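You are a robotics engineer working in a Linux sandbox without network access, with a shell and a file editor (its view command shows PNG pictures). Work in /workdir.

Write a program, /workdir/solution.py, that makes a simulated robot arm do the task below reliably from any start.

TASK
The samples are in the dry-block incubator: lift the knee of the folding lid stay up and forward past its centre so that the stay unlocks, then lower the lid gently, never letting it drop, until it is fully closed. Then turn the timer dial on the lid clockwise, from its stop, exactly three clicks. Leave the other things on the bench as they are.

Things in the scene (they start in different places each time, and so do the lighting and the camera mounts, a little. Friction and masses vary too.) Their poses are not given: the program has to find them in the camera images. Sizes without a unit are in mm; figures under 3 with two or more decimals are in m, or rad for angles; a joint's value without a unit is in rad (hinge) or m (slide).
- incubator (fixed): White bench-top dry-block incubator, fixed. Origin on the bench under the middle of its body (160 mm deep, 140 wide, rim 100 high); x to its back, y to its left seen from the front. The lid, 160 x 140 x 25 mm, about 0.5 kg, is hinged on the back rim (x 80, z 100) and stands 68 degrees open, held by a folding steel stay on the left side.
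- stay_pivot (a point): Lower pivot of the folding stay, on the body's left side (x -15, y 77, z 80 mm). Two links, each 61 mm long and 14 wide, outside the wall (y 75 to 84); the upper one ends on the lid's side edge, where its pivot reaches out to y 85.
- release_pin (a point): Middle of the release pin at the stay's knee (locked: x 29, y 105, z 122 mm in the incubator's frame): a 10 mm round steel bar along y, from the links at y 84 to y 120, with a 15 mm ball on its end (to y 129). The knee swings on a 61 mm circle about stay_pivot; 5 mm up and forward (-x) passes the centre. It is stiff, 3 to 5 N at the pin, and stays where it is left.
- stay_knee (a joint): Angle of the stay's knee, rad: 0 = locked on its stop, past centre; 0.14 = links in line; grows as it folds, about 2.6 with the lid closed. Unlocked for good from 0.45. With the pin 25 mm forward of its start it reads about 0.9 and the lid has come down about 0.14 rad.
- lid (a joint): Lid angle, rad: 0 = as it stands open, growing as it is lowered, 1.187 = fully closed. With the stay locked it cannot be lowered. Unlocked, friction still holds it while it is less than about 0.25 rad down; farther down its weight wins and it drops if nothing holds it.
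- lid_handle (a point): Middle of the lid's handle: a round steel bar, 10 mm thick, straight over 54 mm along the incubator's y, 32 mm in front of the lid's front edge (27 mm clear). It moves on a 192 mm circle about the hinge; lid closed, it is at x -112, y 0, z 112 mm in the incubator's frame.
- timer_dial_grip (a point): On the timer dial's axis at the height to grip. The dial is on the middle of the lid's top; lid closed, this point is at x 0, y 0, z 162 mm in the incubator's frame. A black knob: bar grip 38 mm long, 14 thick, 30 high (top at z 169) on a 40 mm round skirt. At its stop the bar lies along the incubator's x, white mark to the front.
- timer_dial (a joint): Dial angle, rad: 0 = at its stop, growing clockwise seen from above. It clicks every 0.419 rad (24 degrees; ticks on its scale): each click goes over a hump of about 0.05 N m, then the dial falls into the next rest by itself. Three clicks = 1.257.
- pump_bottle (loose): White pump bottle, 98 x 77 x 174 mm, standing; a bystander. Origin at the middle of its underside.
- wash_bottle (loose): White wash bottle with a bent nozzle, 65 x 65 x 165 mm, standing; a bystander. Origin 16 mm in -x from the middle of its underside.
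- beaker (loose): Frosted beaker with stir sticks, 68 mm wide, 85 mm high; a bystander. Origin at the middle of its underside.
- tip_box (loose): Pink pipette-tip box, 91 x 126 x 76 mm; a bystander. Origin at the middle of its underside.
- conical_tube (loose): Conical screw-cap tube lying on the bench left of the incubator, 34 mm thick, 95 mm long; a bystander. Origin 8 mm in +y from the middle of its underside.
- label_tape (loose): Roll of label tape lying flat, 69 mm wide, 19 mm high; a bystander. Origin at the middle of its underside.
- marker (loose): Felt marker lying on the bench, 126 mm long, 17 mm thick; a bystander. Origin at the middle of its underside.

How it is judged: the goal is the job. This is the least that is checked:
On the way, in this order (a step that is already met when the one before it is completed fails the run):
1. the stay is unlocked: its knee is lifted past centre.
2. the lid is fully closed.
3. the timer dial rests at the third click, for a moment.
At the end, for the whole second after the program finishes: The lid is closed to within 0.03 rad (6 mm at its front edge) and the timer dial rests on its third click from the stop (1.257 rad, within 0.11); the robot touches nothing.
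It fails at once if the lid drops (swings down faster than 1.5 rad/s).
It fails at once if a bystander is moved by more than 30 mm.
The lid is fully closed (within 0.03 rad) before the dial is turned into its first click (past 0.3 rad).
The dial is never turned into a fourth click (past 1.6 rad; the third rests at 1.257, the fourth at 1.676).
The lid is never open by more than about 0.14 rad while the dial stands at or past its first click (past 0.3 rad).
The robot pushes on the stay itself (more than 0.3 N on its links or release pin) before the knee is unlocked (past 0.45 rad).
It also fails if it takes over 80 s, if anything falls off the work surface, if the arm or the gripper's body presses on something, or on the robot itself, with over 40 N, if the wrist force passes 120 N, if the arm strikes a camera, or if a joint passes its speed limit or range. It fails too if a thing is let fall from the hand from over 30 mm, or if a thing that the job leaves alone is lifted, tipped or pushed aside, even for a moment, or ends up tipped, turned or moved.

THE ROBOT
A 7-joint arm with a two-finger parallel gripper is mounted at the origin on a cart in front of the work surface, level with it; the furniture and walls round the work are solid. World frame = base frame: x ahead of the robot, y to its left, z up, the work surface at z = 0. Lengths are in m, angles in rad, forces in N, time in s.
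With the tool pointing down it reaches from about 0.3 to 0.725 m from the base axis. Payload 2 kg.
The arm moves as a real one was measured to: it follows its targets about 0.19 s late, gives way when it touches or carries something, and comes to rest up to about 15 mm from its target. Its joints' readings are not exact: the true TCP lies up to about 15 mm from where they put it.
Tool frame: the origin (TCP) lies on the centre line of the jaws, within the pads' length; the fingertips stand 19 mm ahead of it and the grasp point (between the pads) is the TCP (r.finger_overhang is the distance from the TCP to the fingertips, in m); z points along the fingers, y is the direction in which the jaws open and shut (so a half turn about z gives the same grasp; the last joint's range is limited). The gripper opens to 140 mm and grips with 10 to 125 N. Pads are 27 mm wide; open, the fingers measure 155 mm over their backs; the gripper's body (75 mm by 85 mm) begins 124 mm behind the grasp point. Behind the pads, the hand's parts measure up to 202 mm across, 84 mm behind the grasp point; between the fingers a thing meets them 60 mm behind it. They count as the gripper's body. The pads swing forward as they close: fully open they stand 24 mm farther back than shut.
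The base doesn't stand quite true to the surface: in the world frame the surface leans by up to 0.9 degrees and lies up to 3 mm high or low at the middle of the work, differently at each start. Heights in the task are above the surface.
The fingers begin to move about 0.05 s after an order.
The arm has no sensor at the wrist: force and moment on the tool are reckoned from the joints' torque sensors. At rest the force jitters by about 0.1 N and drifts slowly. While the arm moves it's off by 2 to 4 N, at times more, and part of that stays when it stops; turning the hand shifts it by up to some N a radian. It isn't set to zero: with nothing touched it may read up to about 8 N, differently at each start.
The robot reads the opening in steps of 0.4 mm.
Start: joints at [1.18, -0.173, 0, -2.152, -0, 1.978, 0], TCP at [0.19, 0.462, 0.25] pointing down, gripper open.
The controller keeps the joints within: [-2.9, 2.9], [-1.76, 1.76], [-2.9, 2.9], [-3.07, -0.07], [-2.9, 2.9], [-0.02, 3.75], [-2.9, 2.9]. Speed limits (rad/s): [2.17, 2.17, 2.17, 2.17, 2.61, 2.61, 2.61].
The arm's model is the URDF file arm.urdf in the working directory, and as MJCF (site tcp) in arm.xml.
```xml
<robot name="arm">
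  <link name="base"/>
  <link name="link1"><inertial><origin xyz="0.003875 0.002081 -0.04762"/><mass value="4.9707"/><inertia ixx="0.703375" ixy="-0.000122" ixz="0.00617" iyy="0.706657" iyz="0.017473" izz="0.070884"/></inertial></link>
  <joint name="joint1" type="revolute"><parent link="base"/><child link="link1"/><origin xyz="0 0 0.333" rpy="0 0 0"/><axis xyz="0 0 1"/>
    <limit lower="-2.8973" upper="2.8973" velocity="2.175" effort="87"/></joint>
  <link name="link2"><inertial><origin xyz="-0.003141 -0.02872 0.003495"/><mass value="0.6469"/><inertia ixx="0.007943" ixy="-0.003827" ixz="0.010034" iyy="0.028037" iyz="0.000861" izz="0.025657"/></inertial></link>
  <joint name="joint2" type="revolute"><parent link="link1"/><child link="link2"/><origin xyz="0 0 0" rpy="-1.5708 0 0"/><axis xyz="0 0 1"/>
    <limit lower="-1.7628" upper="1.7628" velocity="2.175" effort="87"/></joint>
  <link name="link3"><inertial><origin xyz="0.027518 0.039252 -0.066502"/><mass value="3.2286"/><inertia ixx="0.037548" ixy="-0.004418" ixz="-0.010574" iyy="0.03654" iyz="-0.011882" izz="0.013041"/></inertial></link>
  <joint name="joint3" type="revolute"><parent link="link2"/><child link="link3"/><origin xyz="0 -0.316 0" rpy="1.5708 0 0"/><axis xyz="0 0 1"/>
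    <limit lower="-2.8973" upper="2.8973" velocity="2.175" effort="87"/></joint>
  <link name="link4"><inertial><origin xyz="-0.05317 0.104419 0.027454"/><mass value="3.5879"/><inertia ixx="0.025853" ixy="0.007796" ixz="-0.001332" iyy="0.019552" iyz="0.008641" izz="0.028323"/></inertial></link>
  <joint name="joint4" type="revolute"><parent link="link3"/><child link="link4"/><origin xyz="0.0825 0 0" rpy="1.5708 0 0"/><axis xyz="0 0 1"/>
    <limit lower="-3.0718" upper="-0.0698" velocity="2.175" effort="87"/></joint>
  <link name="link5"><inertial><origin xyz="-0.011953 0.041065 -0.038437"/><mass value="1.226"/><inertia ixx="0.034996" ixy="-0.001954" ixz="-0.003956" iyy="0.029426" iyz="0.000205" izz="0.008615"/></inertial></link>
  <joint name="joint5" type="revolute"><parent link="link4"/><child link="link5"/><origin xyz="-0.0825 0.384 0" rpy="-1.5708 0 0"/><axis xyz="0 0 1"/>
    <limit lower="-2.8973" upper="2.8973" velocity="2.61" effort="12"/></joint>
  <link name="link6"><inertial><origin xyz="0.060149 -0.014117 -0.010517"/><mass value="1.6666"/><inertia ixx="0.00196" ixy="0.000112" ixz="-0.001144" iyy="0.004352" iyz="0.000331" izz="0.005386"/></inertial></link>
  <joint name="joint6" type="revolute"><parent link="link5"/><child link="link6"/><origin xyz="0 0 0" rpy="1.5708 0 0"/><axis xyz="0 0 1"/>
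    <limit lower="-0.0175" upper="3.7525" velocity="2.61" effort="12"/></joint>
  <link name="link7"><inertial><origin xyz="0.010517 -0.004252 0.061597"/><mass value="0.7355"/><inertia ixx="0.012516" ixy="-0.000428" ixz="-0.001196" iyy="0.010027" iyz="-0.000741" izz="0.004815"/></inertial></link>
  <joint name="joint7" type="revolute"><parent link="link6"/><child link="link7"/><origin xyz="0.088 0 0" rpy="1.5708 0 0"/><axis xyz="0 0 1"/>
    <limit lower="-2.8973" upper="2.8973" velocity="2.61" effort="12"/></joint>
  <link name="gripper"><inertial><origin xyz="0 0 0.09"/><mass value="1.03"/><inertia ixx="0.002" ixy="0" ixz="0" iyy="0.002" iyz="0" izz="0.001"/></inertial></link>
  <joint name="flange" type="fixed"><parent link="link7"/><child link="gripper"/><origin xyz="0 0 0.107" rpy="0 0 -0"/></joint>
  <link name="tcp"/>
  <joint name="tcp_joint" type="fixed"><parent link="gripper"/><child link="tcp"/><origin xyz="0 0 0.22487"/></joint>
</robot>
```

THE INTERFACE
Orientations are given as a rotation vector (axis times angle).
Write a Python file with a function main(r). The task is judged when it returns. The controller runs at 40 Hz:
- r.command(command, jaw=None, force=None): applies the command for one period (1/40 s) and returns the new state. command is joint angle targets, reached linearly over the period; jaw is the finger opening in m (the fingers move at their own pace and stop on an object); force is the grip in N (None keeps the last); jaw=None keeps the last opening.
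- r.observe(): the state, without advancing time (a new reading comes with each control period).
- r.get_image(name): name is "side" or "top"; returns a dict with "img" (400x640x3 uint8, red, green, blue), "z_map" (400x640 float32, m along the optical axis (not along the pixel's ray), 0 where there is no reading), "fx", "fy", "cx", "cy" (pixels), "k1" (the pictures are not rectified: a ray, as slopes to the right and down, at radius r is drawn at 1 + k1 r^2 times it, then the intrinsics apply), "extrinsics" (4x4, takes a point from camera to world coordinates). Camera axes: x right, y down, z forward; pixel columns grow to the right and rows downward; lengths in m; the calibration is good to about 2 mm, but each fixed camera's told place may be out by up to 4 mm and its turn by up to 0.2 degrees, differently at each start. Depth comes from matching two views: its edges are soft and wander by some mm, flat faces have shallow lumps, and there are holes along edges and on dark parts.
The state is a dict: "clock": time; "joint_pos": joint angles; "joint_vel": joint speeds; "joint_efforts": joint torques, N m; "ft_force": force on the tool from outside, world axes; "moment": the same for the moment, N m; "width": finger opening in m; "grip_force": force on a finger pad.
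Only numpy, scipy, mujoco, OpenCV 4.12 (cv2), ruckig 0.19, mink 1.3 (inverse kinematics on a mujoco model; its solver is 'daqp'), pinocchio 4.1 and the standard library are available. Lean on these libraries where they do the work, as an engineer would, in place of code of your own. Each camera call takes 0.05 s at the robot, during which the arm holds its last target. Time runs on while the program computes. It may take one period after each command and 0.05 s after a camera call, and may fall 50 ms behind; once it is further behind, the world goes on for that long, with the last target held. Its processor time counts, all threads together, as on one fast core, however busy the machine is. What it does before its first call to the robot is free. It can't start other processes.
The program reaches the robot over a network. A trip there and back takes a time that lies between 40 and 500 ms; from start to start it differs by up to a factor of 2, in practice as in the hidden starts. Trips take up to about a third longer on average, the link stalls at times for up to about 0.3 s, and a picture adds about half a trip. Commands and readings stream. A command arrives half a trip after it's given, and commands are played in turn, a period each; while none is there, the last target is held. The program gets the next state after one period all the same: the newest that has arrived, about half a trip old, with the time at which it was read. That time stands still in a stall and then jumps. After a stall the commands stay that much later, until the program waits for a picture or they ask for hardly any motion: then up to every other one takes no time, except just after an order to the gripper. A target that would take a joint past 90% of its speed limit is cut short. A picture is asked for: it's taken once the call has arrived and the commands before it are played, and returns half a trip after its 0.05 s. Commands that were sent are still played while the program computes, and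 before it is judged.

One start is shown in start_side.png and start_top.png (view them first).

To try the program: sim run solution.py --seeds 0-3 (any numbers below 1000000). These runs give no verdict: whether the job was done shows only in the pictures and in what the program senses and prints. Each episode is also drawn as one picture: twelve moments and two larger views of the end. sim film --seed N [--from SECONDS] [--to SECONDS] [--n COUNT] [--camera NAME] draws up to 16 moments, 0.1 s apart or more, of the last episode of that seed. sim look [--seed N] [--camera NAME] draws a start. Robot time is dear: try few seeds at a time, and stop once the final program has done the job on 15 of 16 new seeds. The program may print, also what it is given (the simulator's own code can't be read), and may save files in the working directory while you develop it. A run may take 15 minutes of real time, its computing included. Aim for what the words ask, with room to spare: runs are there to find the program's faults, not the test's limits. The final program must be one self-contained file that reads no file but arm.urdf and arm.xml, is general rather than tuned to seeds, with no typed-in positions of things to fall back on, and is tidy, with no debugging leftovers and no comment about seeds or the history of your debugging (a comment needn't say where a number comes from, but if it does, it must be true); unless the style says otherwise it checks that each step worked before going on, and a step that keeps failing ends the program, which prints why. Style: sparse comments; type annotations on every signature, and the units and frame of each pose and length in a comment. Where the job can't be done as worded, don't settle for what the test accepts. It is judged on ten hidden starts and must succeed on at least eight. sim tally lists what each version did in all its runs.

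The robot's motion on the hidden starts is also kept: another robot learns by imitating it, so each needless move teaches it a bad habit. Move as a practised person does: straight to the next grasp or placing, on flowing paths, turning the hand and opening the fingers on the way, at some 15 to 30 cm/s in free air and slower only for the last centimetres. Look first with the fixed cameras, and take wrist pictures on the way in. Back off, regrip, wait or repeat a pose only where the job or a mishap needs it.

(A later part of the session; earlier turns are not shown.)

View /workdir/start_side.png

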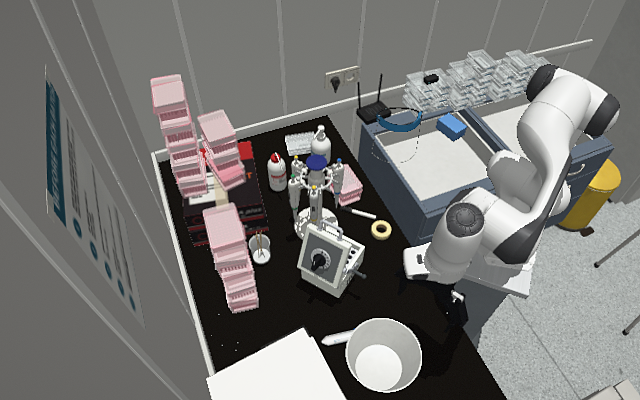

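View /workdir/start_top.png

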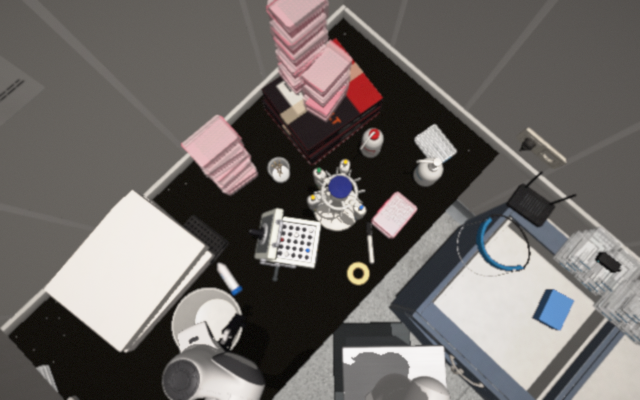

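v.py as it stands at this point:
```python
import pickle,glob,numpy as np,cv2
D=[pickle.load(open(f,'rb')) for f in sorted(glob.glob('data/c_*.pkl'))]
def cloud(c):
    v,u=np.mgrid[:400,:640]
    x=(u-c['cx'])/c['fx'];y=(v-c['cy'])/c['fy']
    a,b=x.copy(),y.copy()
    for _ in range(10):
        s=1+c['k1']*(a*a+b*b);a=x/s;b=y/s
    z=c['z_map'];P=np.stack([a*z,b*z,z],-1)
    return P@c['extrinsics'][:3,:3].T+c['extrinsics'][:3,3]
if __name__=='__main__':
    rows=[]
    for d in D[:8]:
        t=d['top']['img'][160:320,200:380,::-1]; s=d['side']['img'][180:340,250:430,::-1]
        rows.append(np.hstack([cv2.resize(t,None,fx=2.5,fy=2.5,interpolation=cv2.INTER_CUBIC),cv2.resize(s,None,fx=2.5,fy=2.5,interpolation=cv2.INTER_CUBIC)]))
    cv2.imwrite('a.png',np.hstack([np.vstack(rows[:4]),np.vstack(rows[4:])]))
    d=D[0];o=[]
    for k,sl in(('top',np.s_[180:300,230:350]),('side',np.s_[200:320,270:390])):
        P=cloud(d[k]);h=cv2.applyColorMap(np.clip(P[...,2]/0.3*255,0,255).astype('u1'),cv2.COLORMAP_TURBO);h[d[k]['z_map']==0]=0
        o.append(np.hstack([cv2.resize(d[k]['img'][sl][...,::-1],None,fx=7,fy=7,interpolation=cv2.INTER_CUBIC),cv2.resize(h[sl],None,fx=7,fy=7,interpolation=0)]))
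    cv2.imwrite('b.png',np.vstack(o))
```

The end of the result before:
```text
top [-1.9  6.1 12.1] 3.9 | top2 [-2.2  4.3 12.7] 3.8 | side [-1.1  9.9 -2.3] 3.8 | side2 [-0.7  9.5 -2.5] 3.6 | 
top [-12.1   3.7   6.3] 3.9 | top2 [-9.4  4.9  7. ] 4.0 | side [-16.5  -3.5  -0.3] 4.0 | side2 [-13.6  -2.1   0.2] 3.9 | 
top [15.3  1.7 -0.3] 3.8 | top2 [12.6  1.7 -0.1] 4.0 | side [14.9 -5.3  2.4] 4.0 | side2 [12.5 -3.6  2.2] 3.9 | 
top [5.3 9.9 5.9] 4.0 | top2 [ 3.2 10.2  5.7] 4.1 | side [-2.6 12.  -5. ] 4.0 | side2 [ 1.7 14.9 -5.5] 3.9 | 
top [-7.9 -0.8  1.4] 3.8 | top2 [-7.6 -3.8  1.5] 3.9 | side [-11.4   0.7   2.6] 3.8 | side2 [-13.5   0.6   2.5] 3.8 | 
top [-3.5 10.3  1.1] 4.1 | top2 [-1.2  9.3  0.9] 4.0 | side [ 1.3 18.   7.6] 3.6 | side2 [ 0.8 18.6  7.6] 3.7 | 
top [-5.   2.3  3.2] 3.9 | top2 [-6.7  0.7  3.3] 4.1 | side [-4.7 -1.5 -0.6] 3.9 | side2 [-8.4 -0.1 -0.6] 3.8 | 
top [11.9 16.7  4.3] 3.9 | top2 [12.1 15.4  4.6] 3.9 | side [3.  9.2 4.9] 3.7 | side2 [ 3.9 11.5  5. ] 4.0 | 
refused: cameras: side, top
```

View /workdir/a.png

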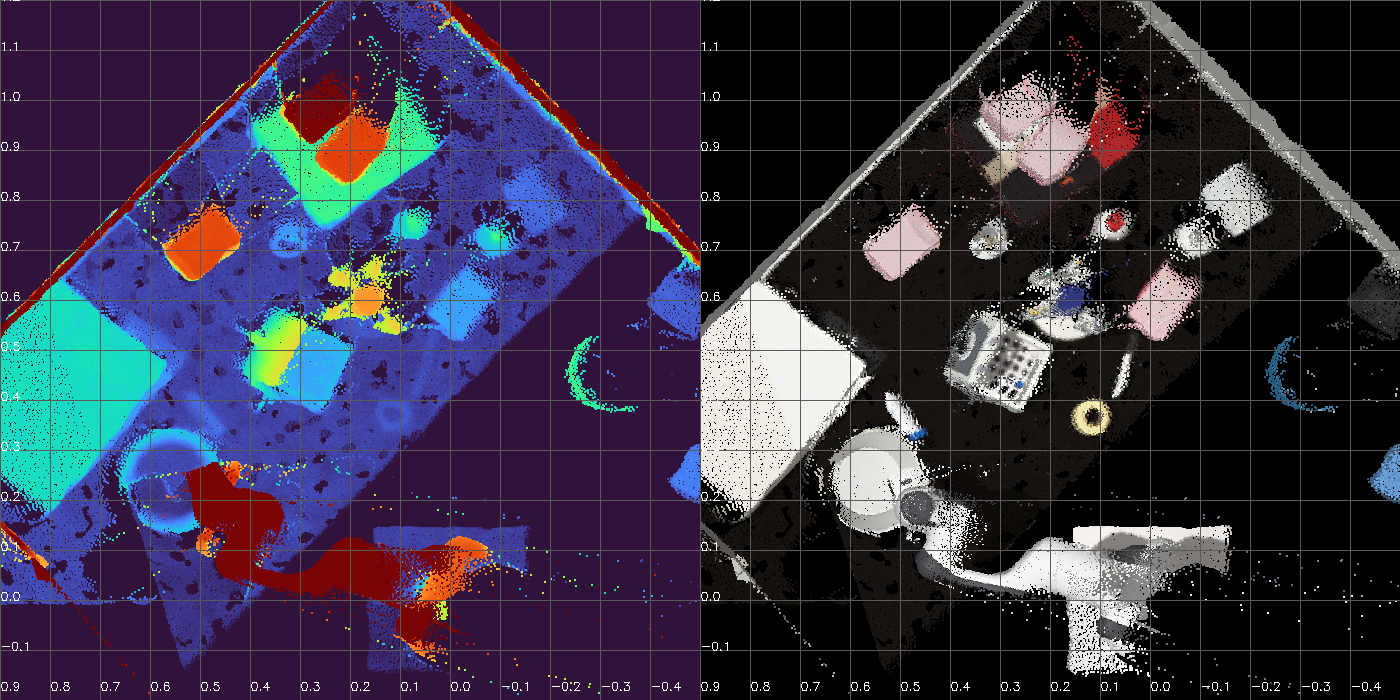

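```bash
cd /workdir; cat > per.py <<'E'
import cv2, numpy as np
from scipy.ndimage import map_coordinates
from scipy.optimize import least_squares
from scipy.spatial.transform import Rotation as Rot
HINGE=np.array([.08,0,.1]); LID_OPEN=1.187
def lid_point(p, lid):
    return HINGE+Rot.from_rotvec([0,LID_OPEN-lid,0]).apply(np.asarray(p)-HINGE)
def cloud(c):
    v,u=np.mgrid[:400,:640]
    x=(u-c['cx'])/c['fx'];y=(v-c['cy'])/c['fy']
    a,b=x,y
    for _ in range(4):
        s=1+c['k1']*(a*a+b*b);a=x/s;b=y/s
    z=c['z_map'];P=np.stack([a*z,b*z,z],-1)[z>0]
    return P@c['extrinsics'][:3,:3].T+c['extrinsics'][:3,3]
def project(c,p):
    T=c['extrinsics'];q=(p-T[:3,3])@T[:3,:3];s=q[...,:2]/q[...,2:]
    s=s*(1+c['k1']*(s*s).sum(-1,keepdims=True))
    return s*[c['fx'],c['fy']]+[c['cx'],c['cy']]
def coarse(c):
    cell=.005;lo=np.array([0,-.8]);n=(180,320)
    p=cloud(c);ij=((p[:,:2]-lo)/cell).astype(int);ok=(ij>=0).all(1)&(ij<n).all(1)&(p[:,2]>-.05)
    H=np.full(n,-1,'f4');np.maximum.at(H,tuple(ij[ok].T),p[ok,2])
    cls=[((H>a)&(H<b)).astype('f4') for a,b in((-.05,.04),(.07,.125),(.15,.3))]
    g=(np.mgrid[:61,:61]-30)*cell;best=(-1,)
    for yaw in np.radians(np.arange(0,360,5)):
        x=g[0]*np.cos(yaw)+g[1]*np.sin(yaw);y=-g[0]*np.sin(yaw)+g[1]*np.cos(yaw)
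        ins=abs(y)<.065
        t=[(abs(y)<.1)&(x>-.11)&(x<.13)&((abs(y)>.078)|(x<-.088)|(x>.112)),ins&(x>-.076)&(x<0),ins&(x>.025)&(x<.075)]
        s=sum(cv2.matchTemplate(a,(b/b.sum()).astype('f4'),cv2.TM_CCORR) for a,b in zip(cls,t))/3
        i=np.unravel_index(s.argmax(),s.shape)
        if s[i]>best[0]:best=(s[i],*(lo+(np.array(i)+30.5)*cell),yaw)
    return best
def box_edges(lo,hi):
    E=[]
    for ax in range(3):
        b,c=(ax+1)%3,(ax+2)%3
        for sb in(0,1):
            for sc in(0,1):
                n=max(2,int((hi[ax]-lo[ax])/.008))
                for t in np.linspace(lo[ax]+.008,hi[ax]-.008,n):
                    p=np.zeros(3);p[ax]=t;p[b]=(lo,hi)[sb][b];p[c]=(lo,hi)[sc][c]
                    E.append([p,np.eye(3)[ax],np.eye(3)[b]*(2*sb-1),np.eye(3)[c]*(2*sc-1)])
    return np.array(E)
BODY=(np.array([-.08,-.07,0]),np.array([.08,.07,.1]));LID=(np.array([-.08,-.07,.1]),np.array([.08,.07,.125]))
def hits(p,eye,box):
    d=eye-p;a=(box[0]-.002-p)/d;b=(box[1]+.002-p)/d
    return np.maximum(np.minimum(a,b).max(1),0)<np.maximum(a,b).min(1)
def outline(eye,lid):
    R=Rot.from_rotvec([0,LID_OPEN-lid,0]).as_matrix()
    out=[]
    for box,other,M,Mo in((BODY,LID,np.eye(3),R),(LID,BODY,R,np.eye(3))):
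        E=box_edges(*box);E[:,0]-=HINGE;E=E@M.T;E[:,0]+=HINGE
        f=np.einsum('nij,nj->ni',E[:,2:],eye-E[:,0])>0
        k=(f[:,0]!=f[:,1])&~hits((E[:,0]-HINGE)@Mo+HINGE,(eye-HINGE)@Mo+HINGE,other)
        out.append(E[k])
    E=np.vstack(out)
    return E[:,0],E[:,1],E[:,2]+E[:,3]
def pose_of(v):
    T=np.eye(4);T[:3,:3]=(Rot.from_rotvec([v[4],v[5],0])*Rot.from_rotvec([0,0,v[3]])).as_matrix();T[:3,3]=v[:3];return T
def ap(T,p):return p@T[:3,:3].T+T[:3,3]
def match(c,T,lid,reach):
    p,t,o=outline(ap(np.linalg.inv(T),c['extrinsics'][:3,3]),lid)
    u=project(c,ap(T,p));d=project(c,ap(T,p+.001*t))-u;n=d[:,::-1]*[1,-1];n/=np.linalg.norm(n,axis=1,keepdims=True)
    n*=np.sign(((project(c,ap(T,p+.001*o))-u)*n).sum(1))[:,None]
    s=np.arange(-reach-1,reach+1.01,.25);q=u[:,None]+s[:,None]*n[:,None]
    g=map_coordinates(c['img'].mean(-1),[q[...,1],q[...,0]],order=1)
    drop=(g[:,:-8]-g[:,8:])*(g[:,8:]<90);i=drop.argmax(1);ok=drop.max(1)>35
    w=np.maximum(drop-.6*drop.max(1,keepdims=True),0)*(abs(np.arange(drop.shape[1])-i[:,None])<6)
    off=(w*s[4:-4]).sum(1)/(w.sum(1)+1e-9)
    return p[ok],(u+off[:,None]*n)[ok],n[ok],ok.mean()
def fine(cs,v0):
    v=np.r_[v0,np.zeros(3*len(cs)),np.zeros(len(cs))]
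    for reach in(6,4,2.5,2):
        def Tc(v,i):
            T=pose_of(v);T[:3,3]+=v[6+3*i:9+3*i];return T
        M=[match(c,Tc(v,i),0,reach) for i,c in enumerate(cs)]
        def res(v):
            e=np.concatenate([((project(c,ap(Tc(v,i),m[0]))-m[1])*m[2]).sum(1)+v[6+3*len(cs)+i] for i,(c,m) in enumerate(zip(cs,M))])/.5
            e=np.sign(e)*np.sqrt(np.log1p(e*e))
            return np.r_[e,v[2]/.002,v[4:6]/.008,v[6:6+3*len(cs)]/.003,v[6+3*len(cs):]/.3]
        s=least_squares(res,v,x_scale='jac',max_nfev=15);v=s.x
    return v,M,[Tc(v,i) for i in range(len(cs))],s.fun
if __name__=='__main__':
    from v import D;import time
    ims=[]
    for d in D:
        t=time.process_time();b=coarse(d['top']);t1=time.process_time();cs=[d['top'],d['side']]
        v,M,Ts,f=fine(cs,[b[1],b[2],0,b[3],0,0]);t2=time.process_time()
        print(np.round(b,3),np.round(v*1000,1),[round(m[3],2) for m in M],round(f.std(),2),round(t1-t,2),round(t2-t1,2))
        row=[]
        for c,m,T in zip(cs,M,Ts):
            o=project(c,ap(T,np.array([0,0,.12]))).astype(int)-50
            im=cv2.resize(c['img'][o[1]:o[1]+100,o[0]:o[0]+100,::-1],None,fx=5,fy=5,interpolation=cv2.INTER_CUBIC)
            for u in project(c,ap(T,m[0])):cv2.circle(im,tuple(((u-o+.5)*5).astype(int)),1,(0,0,255),-1)
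            for u in project(c,ap(T,np.array([[.029,.1215,.122],lid_point([-.112,0,.112],0),lid_point([-.112,.027,.112],0),lid_point([-.112,-.027,.112],0),lid_point([0,0,.169],0)]))):cv2.circle(im,tuple(((u-o+.5)*5).astype(int)),2,(0,255,0),-1)
            row.append(im)
        ims.append(np.hstack(row))
    cv2.imwrite('a.png',np.hstack([np.vstack(ims[:3]),np.vstack(ims[3:6])]))
E
python per.py
```

View /workdir/a.png

```text
[0.89  0.482 0.297 1.134] [ 4.7770e+02  3.0030e+02 -1.0000e+00  1.1067e+03  1.4100e+01 -3.9000e+00
  2.9000e+00  1.0000e-01 -5.0000e-01 -2.9000e+00 -1.0000e-01 -1.7000e+00
  2.4430e+02 -5.1760e+02] [np.float64(0.83), np.float64(0.61)] 0.57 0.74 0.21
[0.912 0.473 0.342 1.396] [ 4.6960e+02  3.3480e+02  7.0000e-01  1.4379e+03  2.5400e+01  8.7000e+00
 -1.2000e+00  4.7000e+00 -6.0000e-01  1.2000e+00 -4.7000e+00  2.1000e+00
  2.2300e+02 -3.9560e+02] [np.float64(0.82), np.float64(0.63)] 0.74 0.63 0.3
[0.872 0.452 0.297 1.309] [ 4.487e+02  2.935e+02 -1.400e+00  1.306e+03  7.200e+00 -1.120e+01
 -7.000e-01  4.000e-01 -1.900e+00  7.000e-01 -4.000e-01 -1.200e+00
  9.390e+01 -5.464e+02] [np.float64(0.85), np.float64(0.62)] 0.61 0.56 0.23
[0.851 0.462 0.307 1.222] [ 4.6370e+02  3.0380e+02 -1.4000e+00  1.1306e+03  1.2600e+01 -1.1200e+01
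 -8.0000e-01 -1.2000e+00 -1.4000e+00  7.0000e-01  1.2000e+00 -1.7000e+00
  6.2300e+01 -5.8100e+02] [np.float64(0.86), np.float64(0.63)] 0.63 0.55 0.25
[0.92  0.492 0.317 1.134] [ 4.9130e+02  3.1190e+02 -8.0000e-01  1.1312e+03  2.2000e+01 -7.0000e-01
 -2.0000e+00  2.4000e+00 -2.0000e+00  2.0000e+00 -2.4000e+00  1.0000e-01
  1.3670e+02 -5.6810e+02] [np.float64(0.76), np.float64(0.68)] 0.68 0.55 0.29
[0.881 0.458 0.312 1.309] [ 4.5150e+02  3.1050e+02 -7.0000e-01  1.2724e+03  5.4000e+00 -3.0000e-01
 -6.0000e-01  1.5000e+00 -1.4000e+00  6.0000e-01 -1.5000e+00 -1.0000e-01
 -1.7200e+01 -5.3460e+02] [np.float64(0.78), np.float64(0.78)] 0.7 0.53 0.25
[0.919 0.478 0.302 1.309] [ 4.7490e+02  3.0210e+02 -7.0000e-01  1.2344e+03  1.8400e+01 -2.4000e+00
 -4.0000e-01  1.0000e+00 -1.2000e+00  4.0000e-01 -1.0000e+00 -3.0000e-01
  2.3610e+02 -3.4370e+02] [np.float64(0.78), np.float64(0.61)] 0.66 0.55 0.28
[0.898 0.478 0.332 1.222] [ 4.7820e+02  3.3070e+02 -1.1000e+00  1.1833e+03  2.3600e+01 -1.2600e+01
  3.0000e-01  2.3000e+00 -1.8000e+00 -3.0000e-01 -2.3000e+00 -6.0000e-01
  8.0400e+01 -4.0720e+02] [np.float64(0.84), np.float64(0.78)] 0.71 0.55 0.27
```

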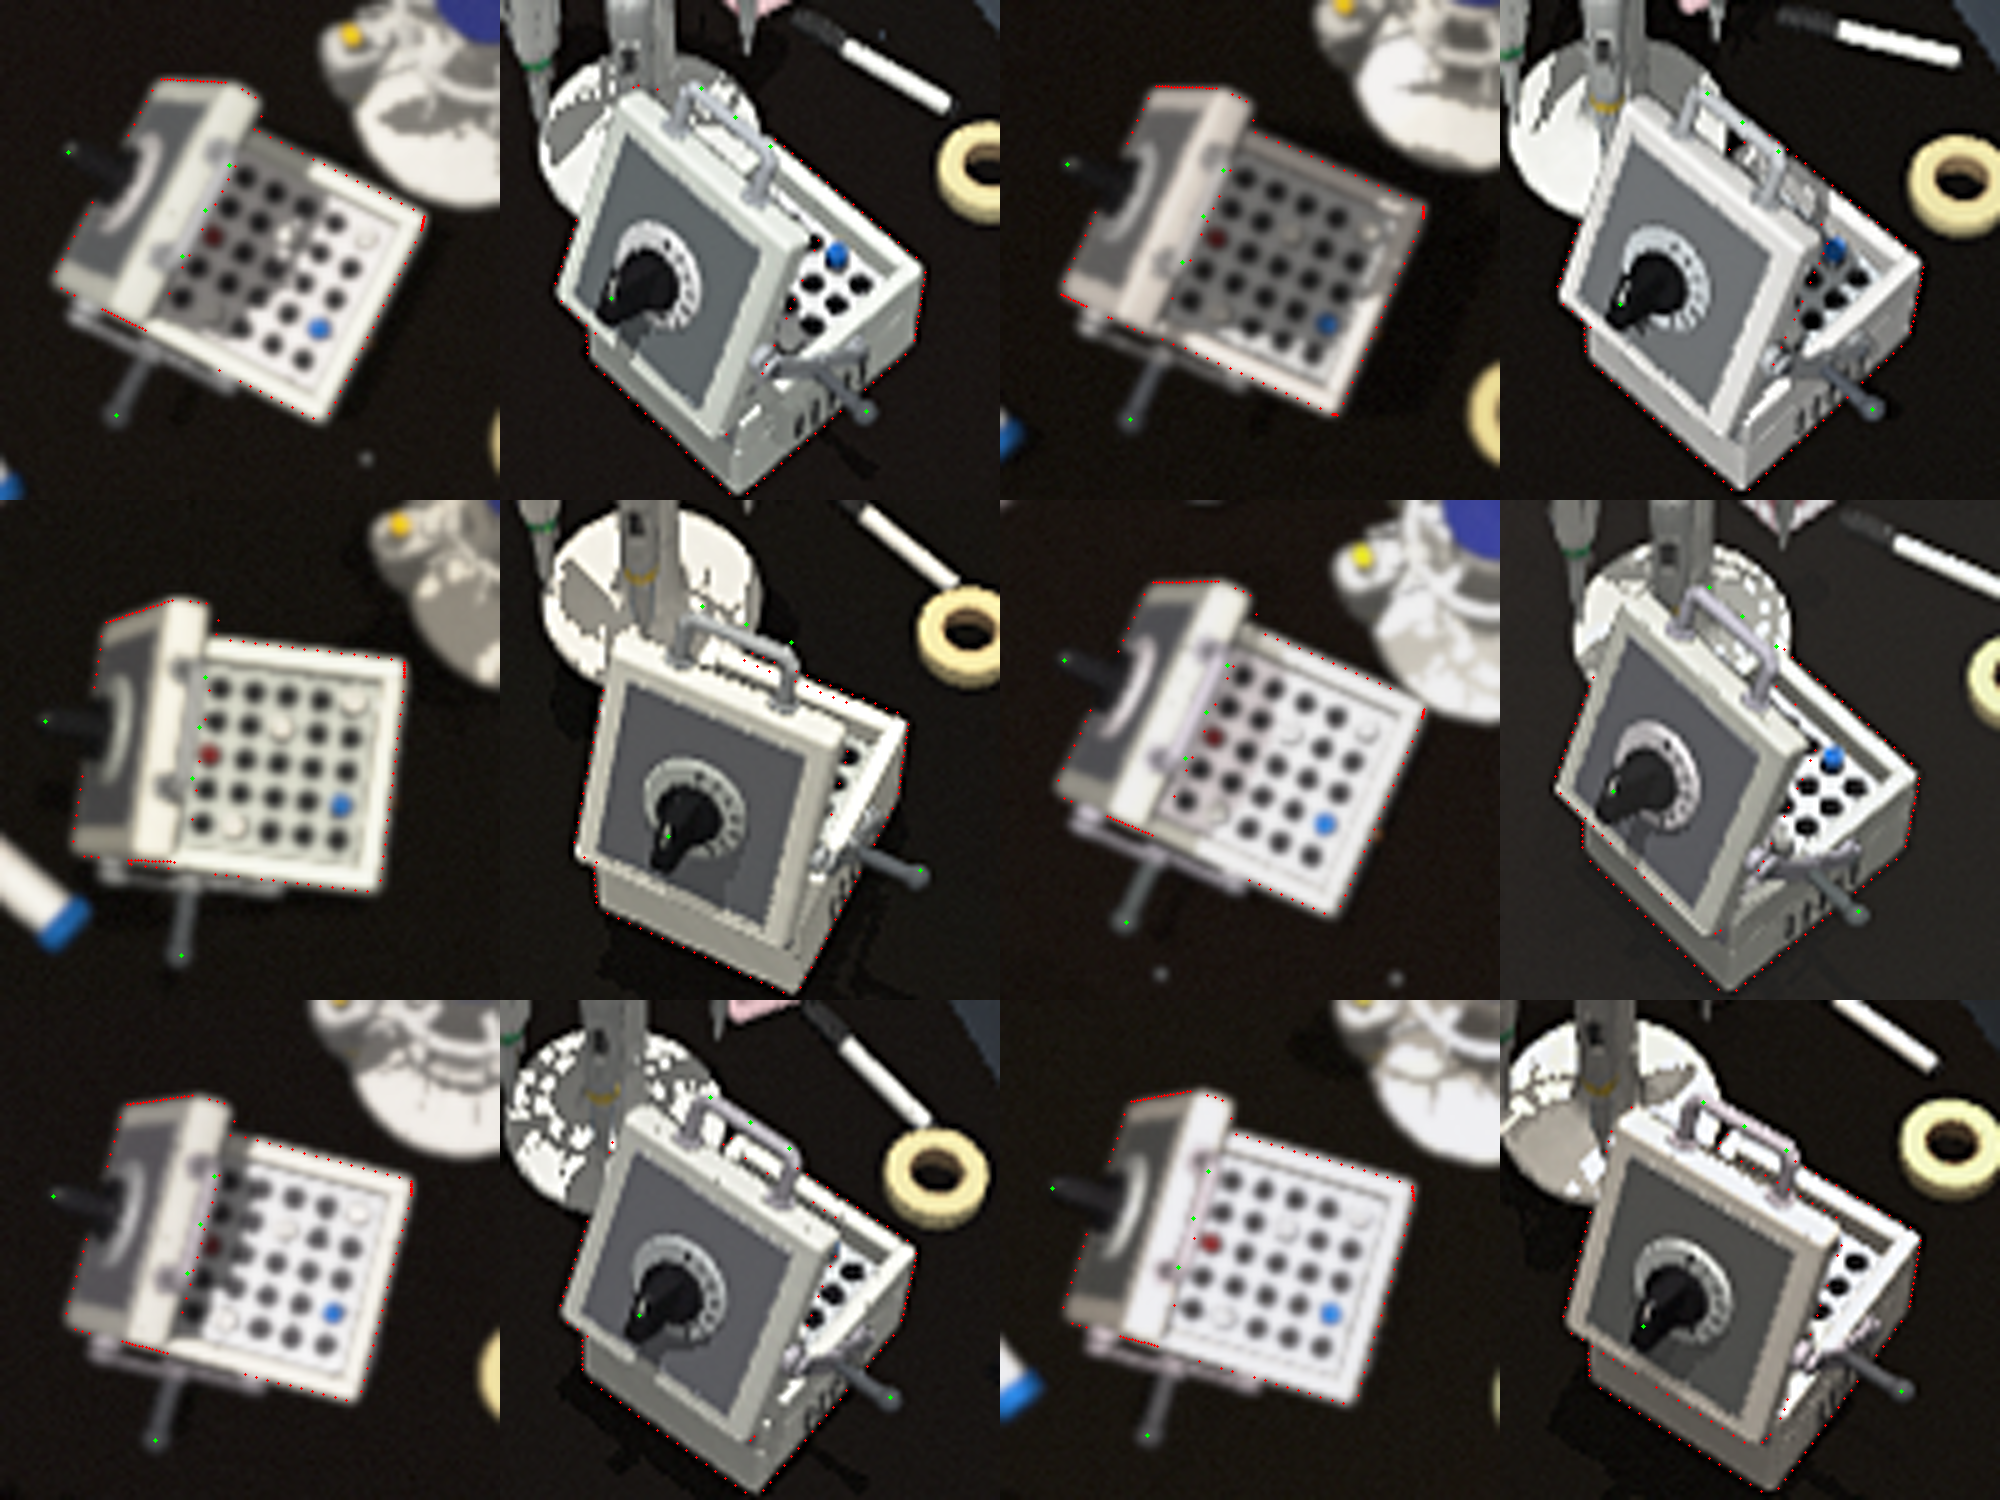

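```bash
cd /workdir; cat > per2.py <<'E'
from per import *
from v import D
np.set_printoptions(suppress=True,linewidth=200)
def bench(c,xy):
    p=cloud(c);p=p[(abs(p[:,2])<.035)&(np.hypot(*(p[:,:2]-xy).T)<.35)]
    A=np.c_[p[:,:2]-xy,np.ones(len(p))];w=np.ones(len(p),bool)
    for i in range(8):
        k=np.linalg.lstsq(A[w],p[w,2],rcond=None)[0];e=p[:,2]-A@k;w=abs(e)<2.2*e[w].std()
    return k
import collections
R_=collections.defaultdict(list)
for d in D:
    b=coarse(d['top']);cs=[d['top'],d['side']]
    k=np.mean([bench(c,np.array(b[1:3])) for c in cs],0)
    v,M,Ts,f=fine(cs,[b[1],b[2],0,b[3],0,0])
    v[4:6]=k[1],-k[0];v[2]=0
    print(k*1000)
    d['v']=v[:6]
im=[]
for i in (1,5,7):
  d=D[i];c=d['side'];T=pose_of(d['v']);o=project(c,ap(T,np.array([0,0,.14]))).astype(int)-50
  im.append(cv2.resize(c['img'][o[1]:o[1]+100,o[0]+10:o[0]+100,::-1],None,fx=8,fy=8,interpolation=cv2.INTER_LANCZOS4))
cv2.imwrite('a.png',np.hstack(im))
# shared shape fit
def edges(sh):
    out=[]
    return out
def model(T,c,sh,sel=None):
    eye=ap(np.linalg.inv(T),c['extrinsics'][:3,3]);p,t,o=sel
    R=Rot.from_rotvec([0,LID_OPEN,0]).as_matrix()
    isl=(abs(o@R).round(3)%1==0).all(1)&((abs(o).round(3)%1!=0).any(1)|(abs(t).round(3)%1!=0).any(1))
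    n=np.cross(t,eye-p);n/=np.linalg.norm(n,axis=1,keepdims=True);n*=np.sign((n*o).sum(1))[:,None]
    vert=np.where(isl,abs((t@R)[:,2]),abs(t[:,2]))>.9
    ol=np.where(isl[:,None],o@R,o)
    r=np.where(vert,np.where(isl,sh[0],sh[1]),np.where(isl,np.where(ol[:,2]>0,sh[2],sh[3]),np.where(ol[:,2]>0,sh[4],sh[5])))
    q=p+r[:,None]*(n-o)
    q[~isl&(p[:,2]<.001),2]+=sh[6]
    q[isl]=lid_point(q[isl],LID_OPEN+sh[7])
    return q
def mt(c,T,reach):
    p,t,o=outline(ap(np.linalg.inv(T),c['extrinsics'][:3,3]),0)
    pp,u,n,_=match(c,T,0,reach);i=[np.flatnonzero((p==x).all(1))[0] for x in pp]
    return (p[i],t[i],o[i]),u,n
x=np.r_[np.zeros(12),np.concatenate([np.r_[d['v'][:4],np.zeros(6)] for d in D])]
def TT(x,j,i):
    y=x[12+10*j:22+10*j];T=pose_of(np.r_[y[:4],D[j]['v'][4:6]]);T[:3,3]+=y[4+3*i:7+3*i];return T
for it in range(3):
    MM={(j,i):mt(d[k],TT(x,j,i),2.5) for j,d in enumerate(D) for i,k in enumerate(('top','side'))}
    def res(x):
        o=[x[:7]/.02,x[7:8]/.02]
        for (j,i),(sel,u,n) in MM.items():
            c=D[j][('top','side')[i]];T=TT(x,j,i)
            e=(((project(c,ap(T,model(T,c,x[:8],sel)))+(x[10:12] if i else 0)-u)*n).sum(1)+x[8+i])/.4
            o.append(np.sign(e)*np.sqrt(np.log1p(e*e)))
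        Y=x[12:].reshape(-1,10);o+=[Y[:,2]/.002,Y[:,4:].ravel()/.003,x[10:12]*100]
        return np.concatenate(o)
    s=least_squares(res,x,x_scale='jac',max_nfev=12);x=s.x;print(np.round(x[:12]*1000,1),s.fun.std())
print(np.round(x[12:].reshape(-1,10)*1000,1))
E
python per2.py
```

View /workdir/a.png

```text
[-1.40311542  7.49896661  5.43855519]
[-14.94918439  -1.6824317    3.14018142]
[14.49265505 -0.51166324  0.84152751]
[ 2.55415585 11.51449439  1.23016724]
[-9.93913698  0.39372138  2.01678066]
[-0.3449324  12.48319078  5.35851293]
[-7.99556553  0.78673423  1.63681017]
[ 7.98179473 12.79384872  5.79813271]
[   5.7    2.6    5.3    7.1   -1.7   16.    -3.4   10.1  265.9 -135.     0.8    0.2] 0.7749563924984415
[   6.9    2.5    4.9    6.2   -1.8   10.     1.7   14.3  264.4 -152.8    0.8    0.2] 0.7511338004974384
[   7.8    2.8    5.2    0.8   -1.5   11.2    0.9   12.8  265.2 -124.6    0.8    0.2] 0.7497935224982536
[[ 477.   301.8    0.9 1100.4    3.2   -1.8    3.5   -3.2    1.8   -1.6]
 [ 469.2  335.     0.3 1434.5   -0.8    3.5   -0.8    0.8   -3.5    1.4]
 [ 449.4  294.7   -1.1 1303.1    0.2   -0.9   -2.1   -0.2    0.9   -0.5]
 [ 463.2  305.    -1.6 1127.8   -0.8   -1.8   -1.1    0.8    1.8   -2.5]
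 [ 491.   312.1   -1.4 1126.9   -1.5    1.7   -3.2    1.5   -1.7   -0. ]
 [ 451.8  312.3   -0.1 1270.5   -0.1    0.2   -0.4    0.1   -0.2    0.2]
 [ 473.7  304.     1.1 1230.6    0.3   -1.7   -0.5   -0.3    1.7    3. ]
 [ 477.8  332.2   -0.1 1180.5    1.3    0.1   -2.7   -1.3   -0.1    2.5]]
```

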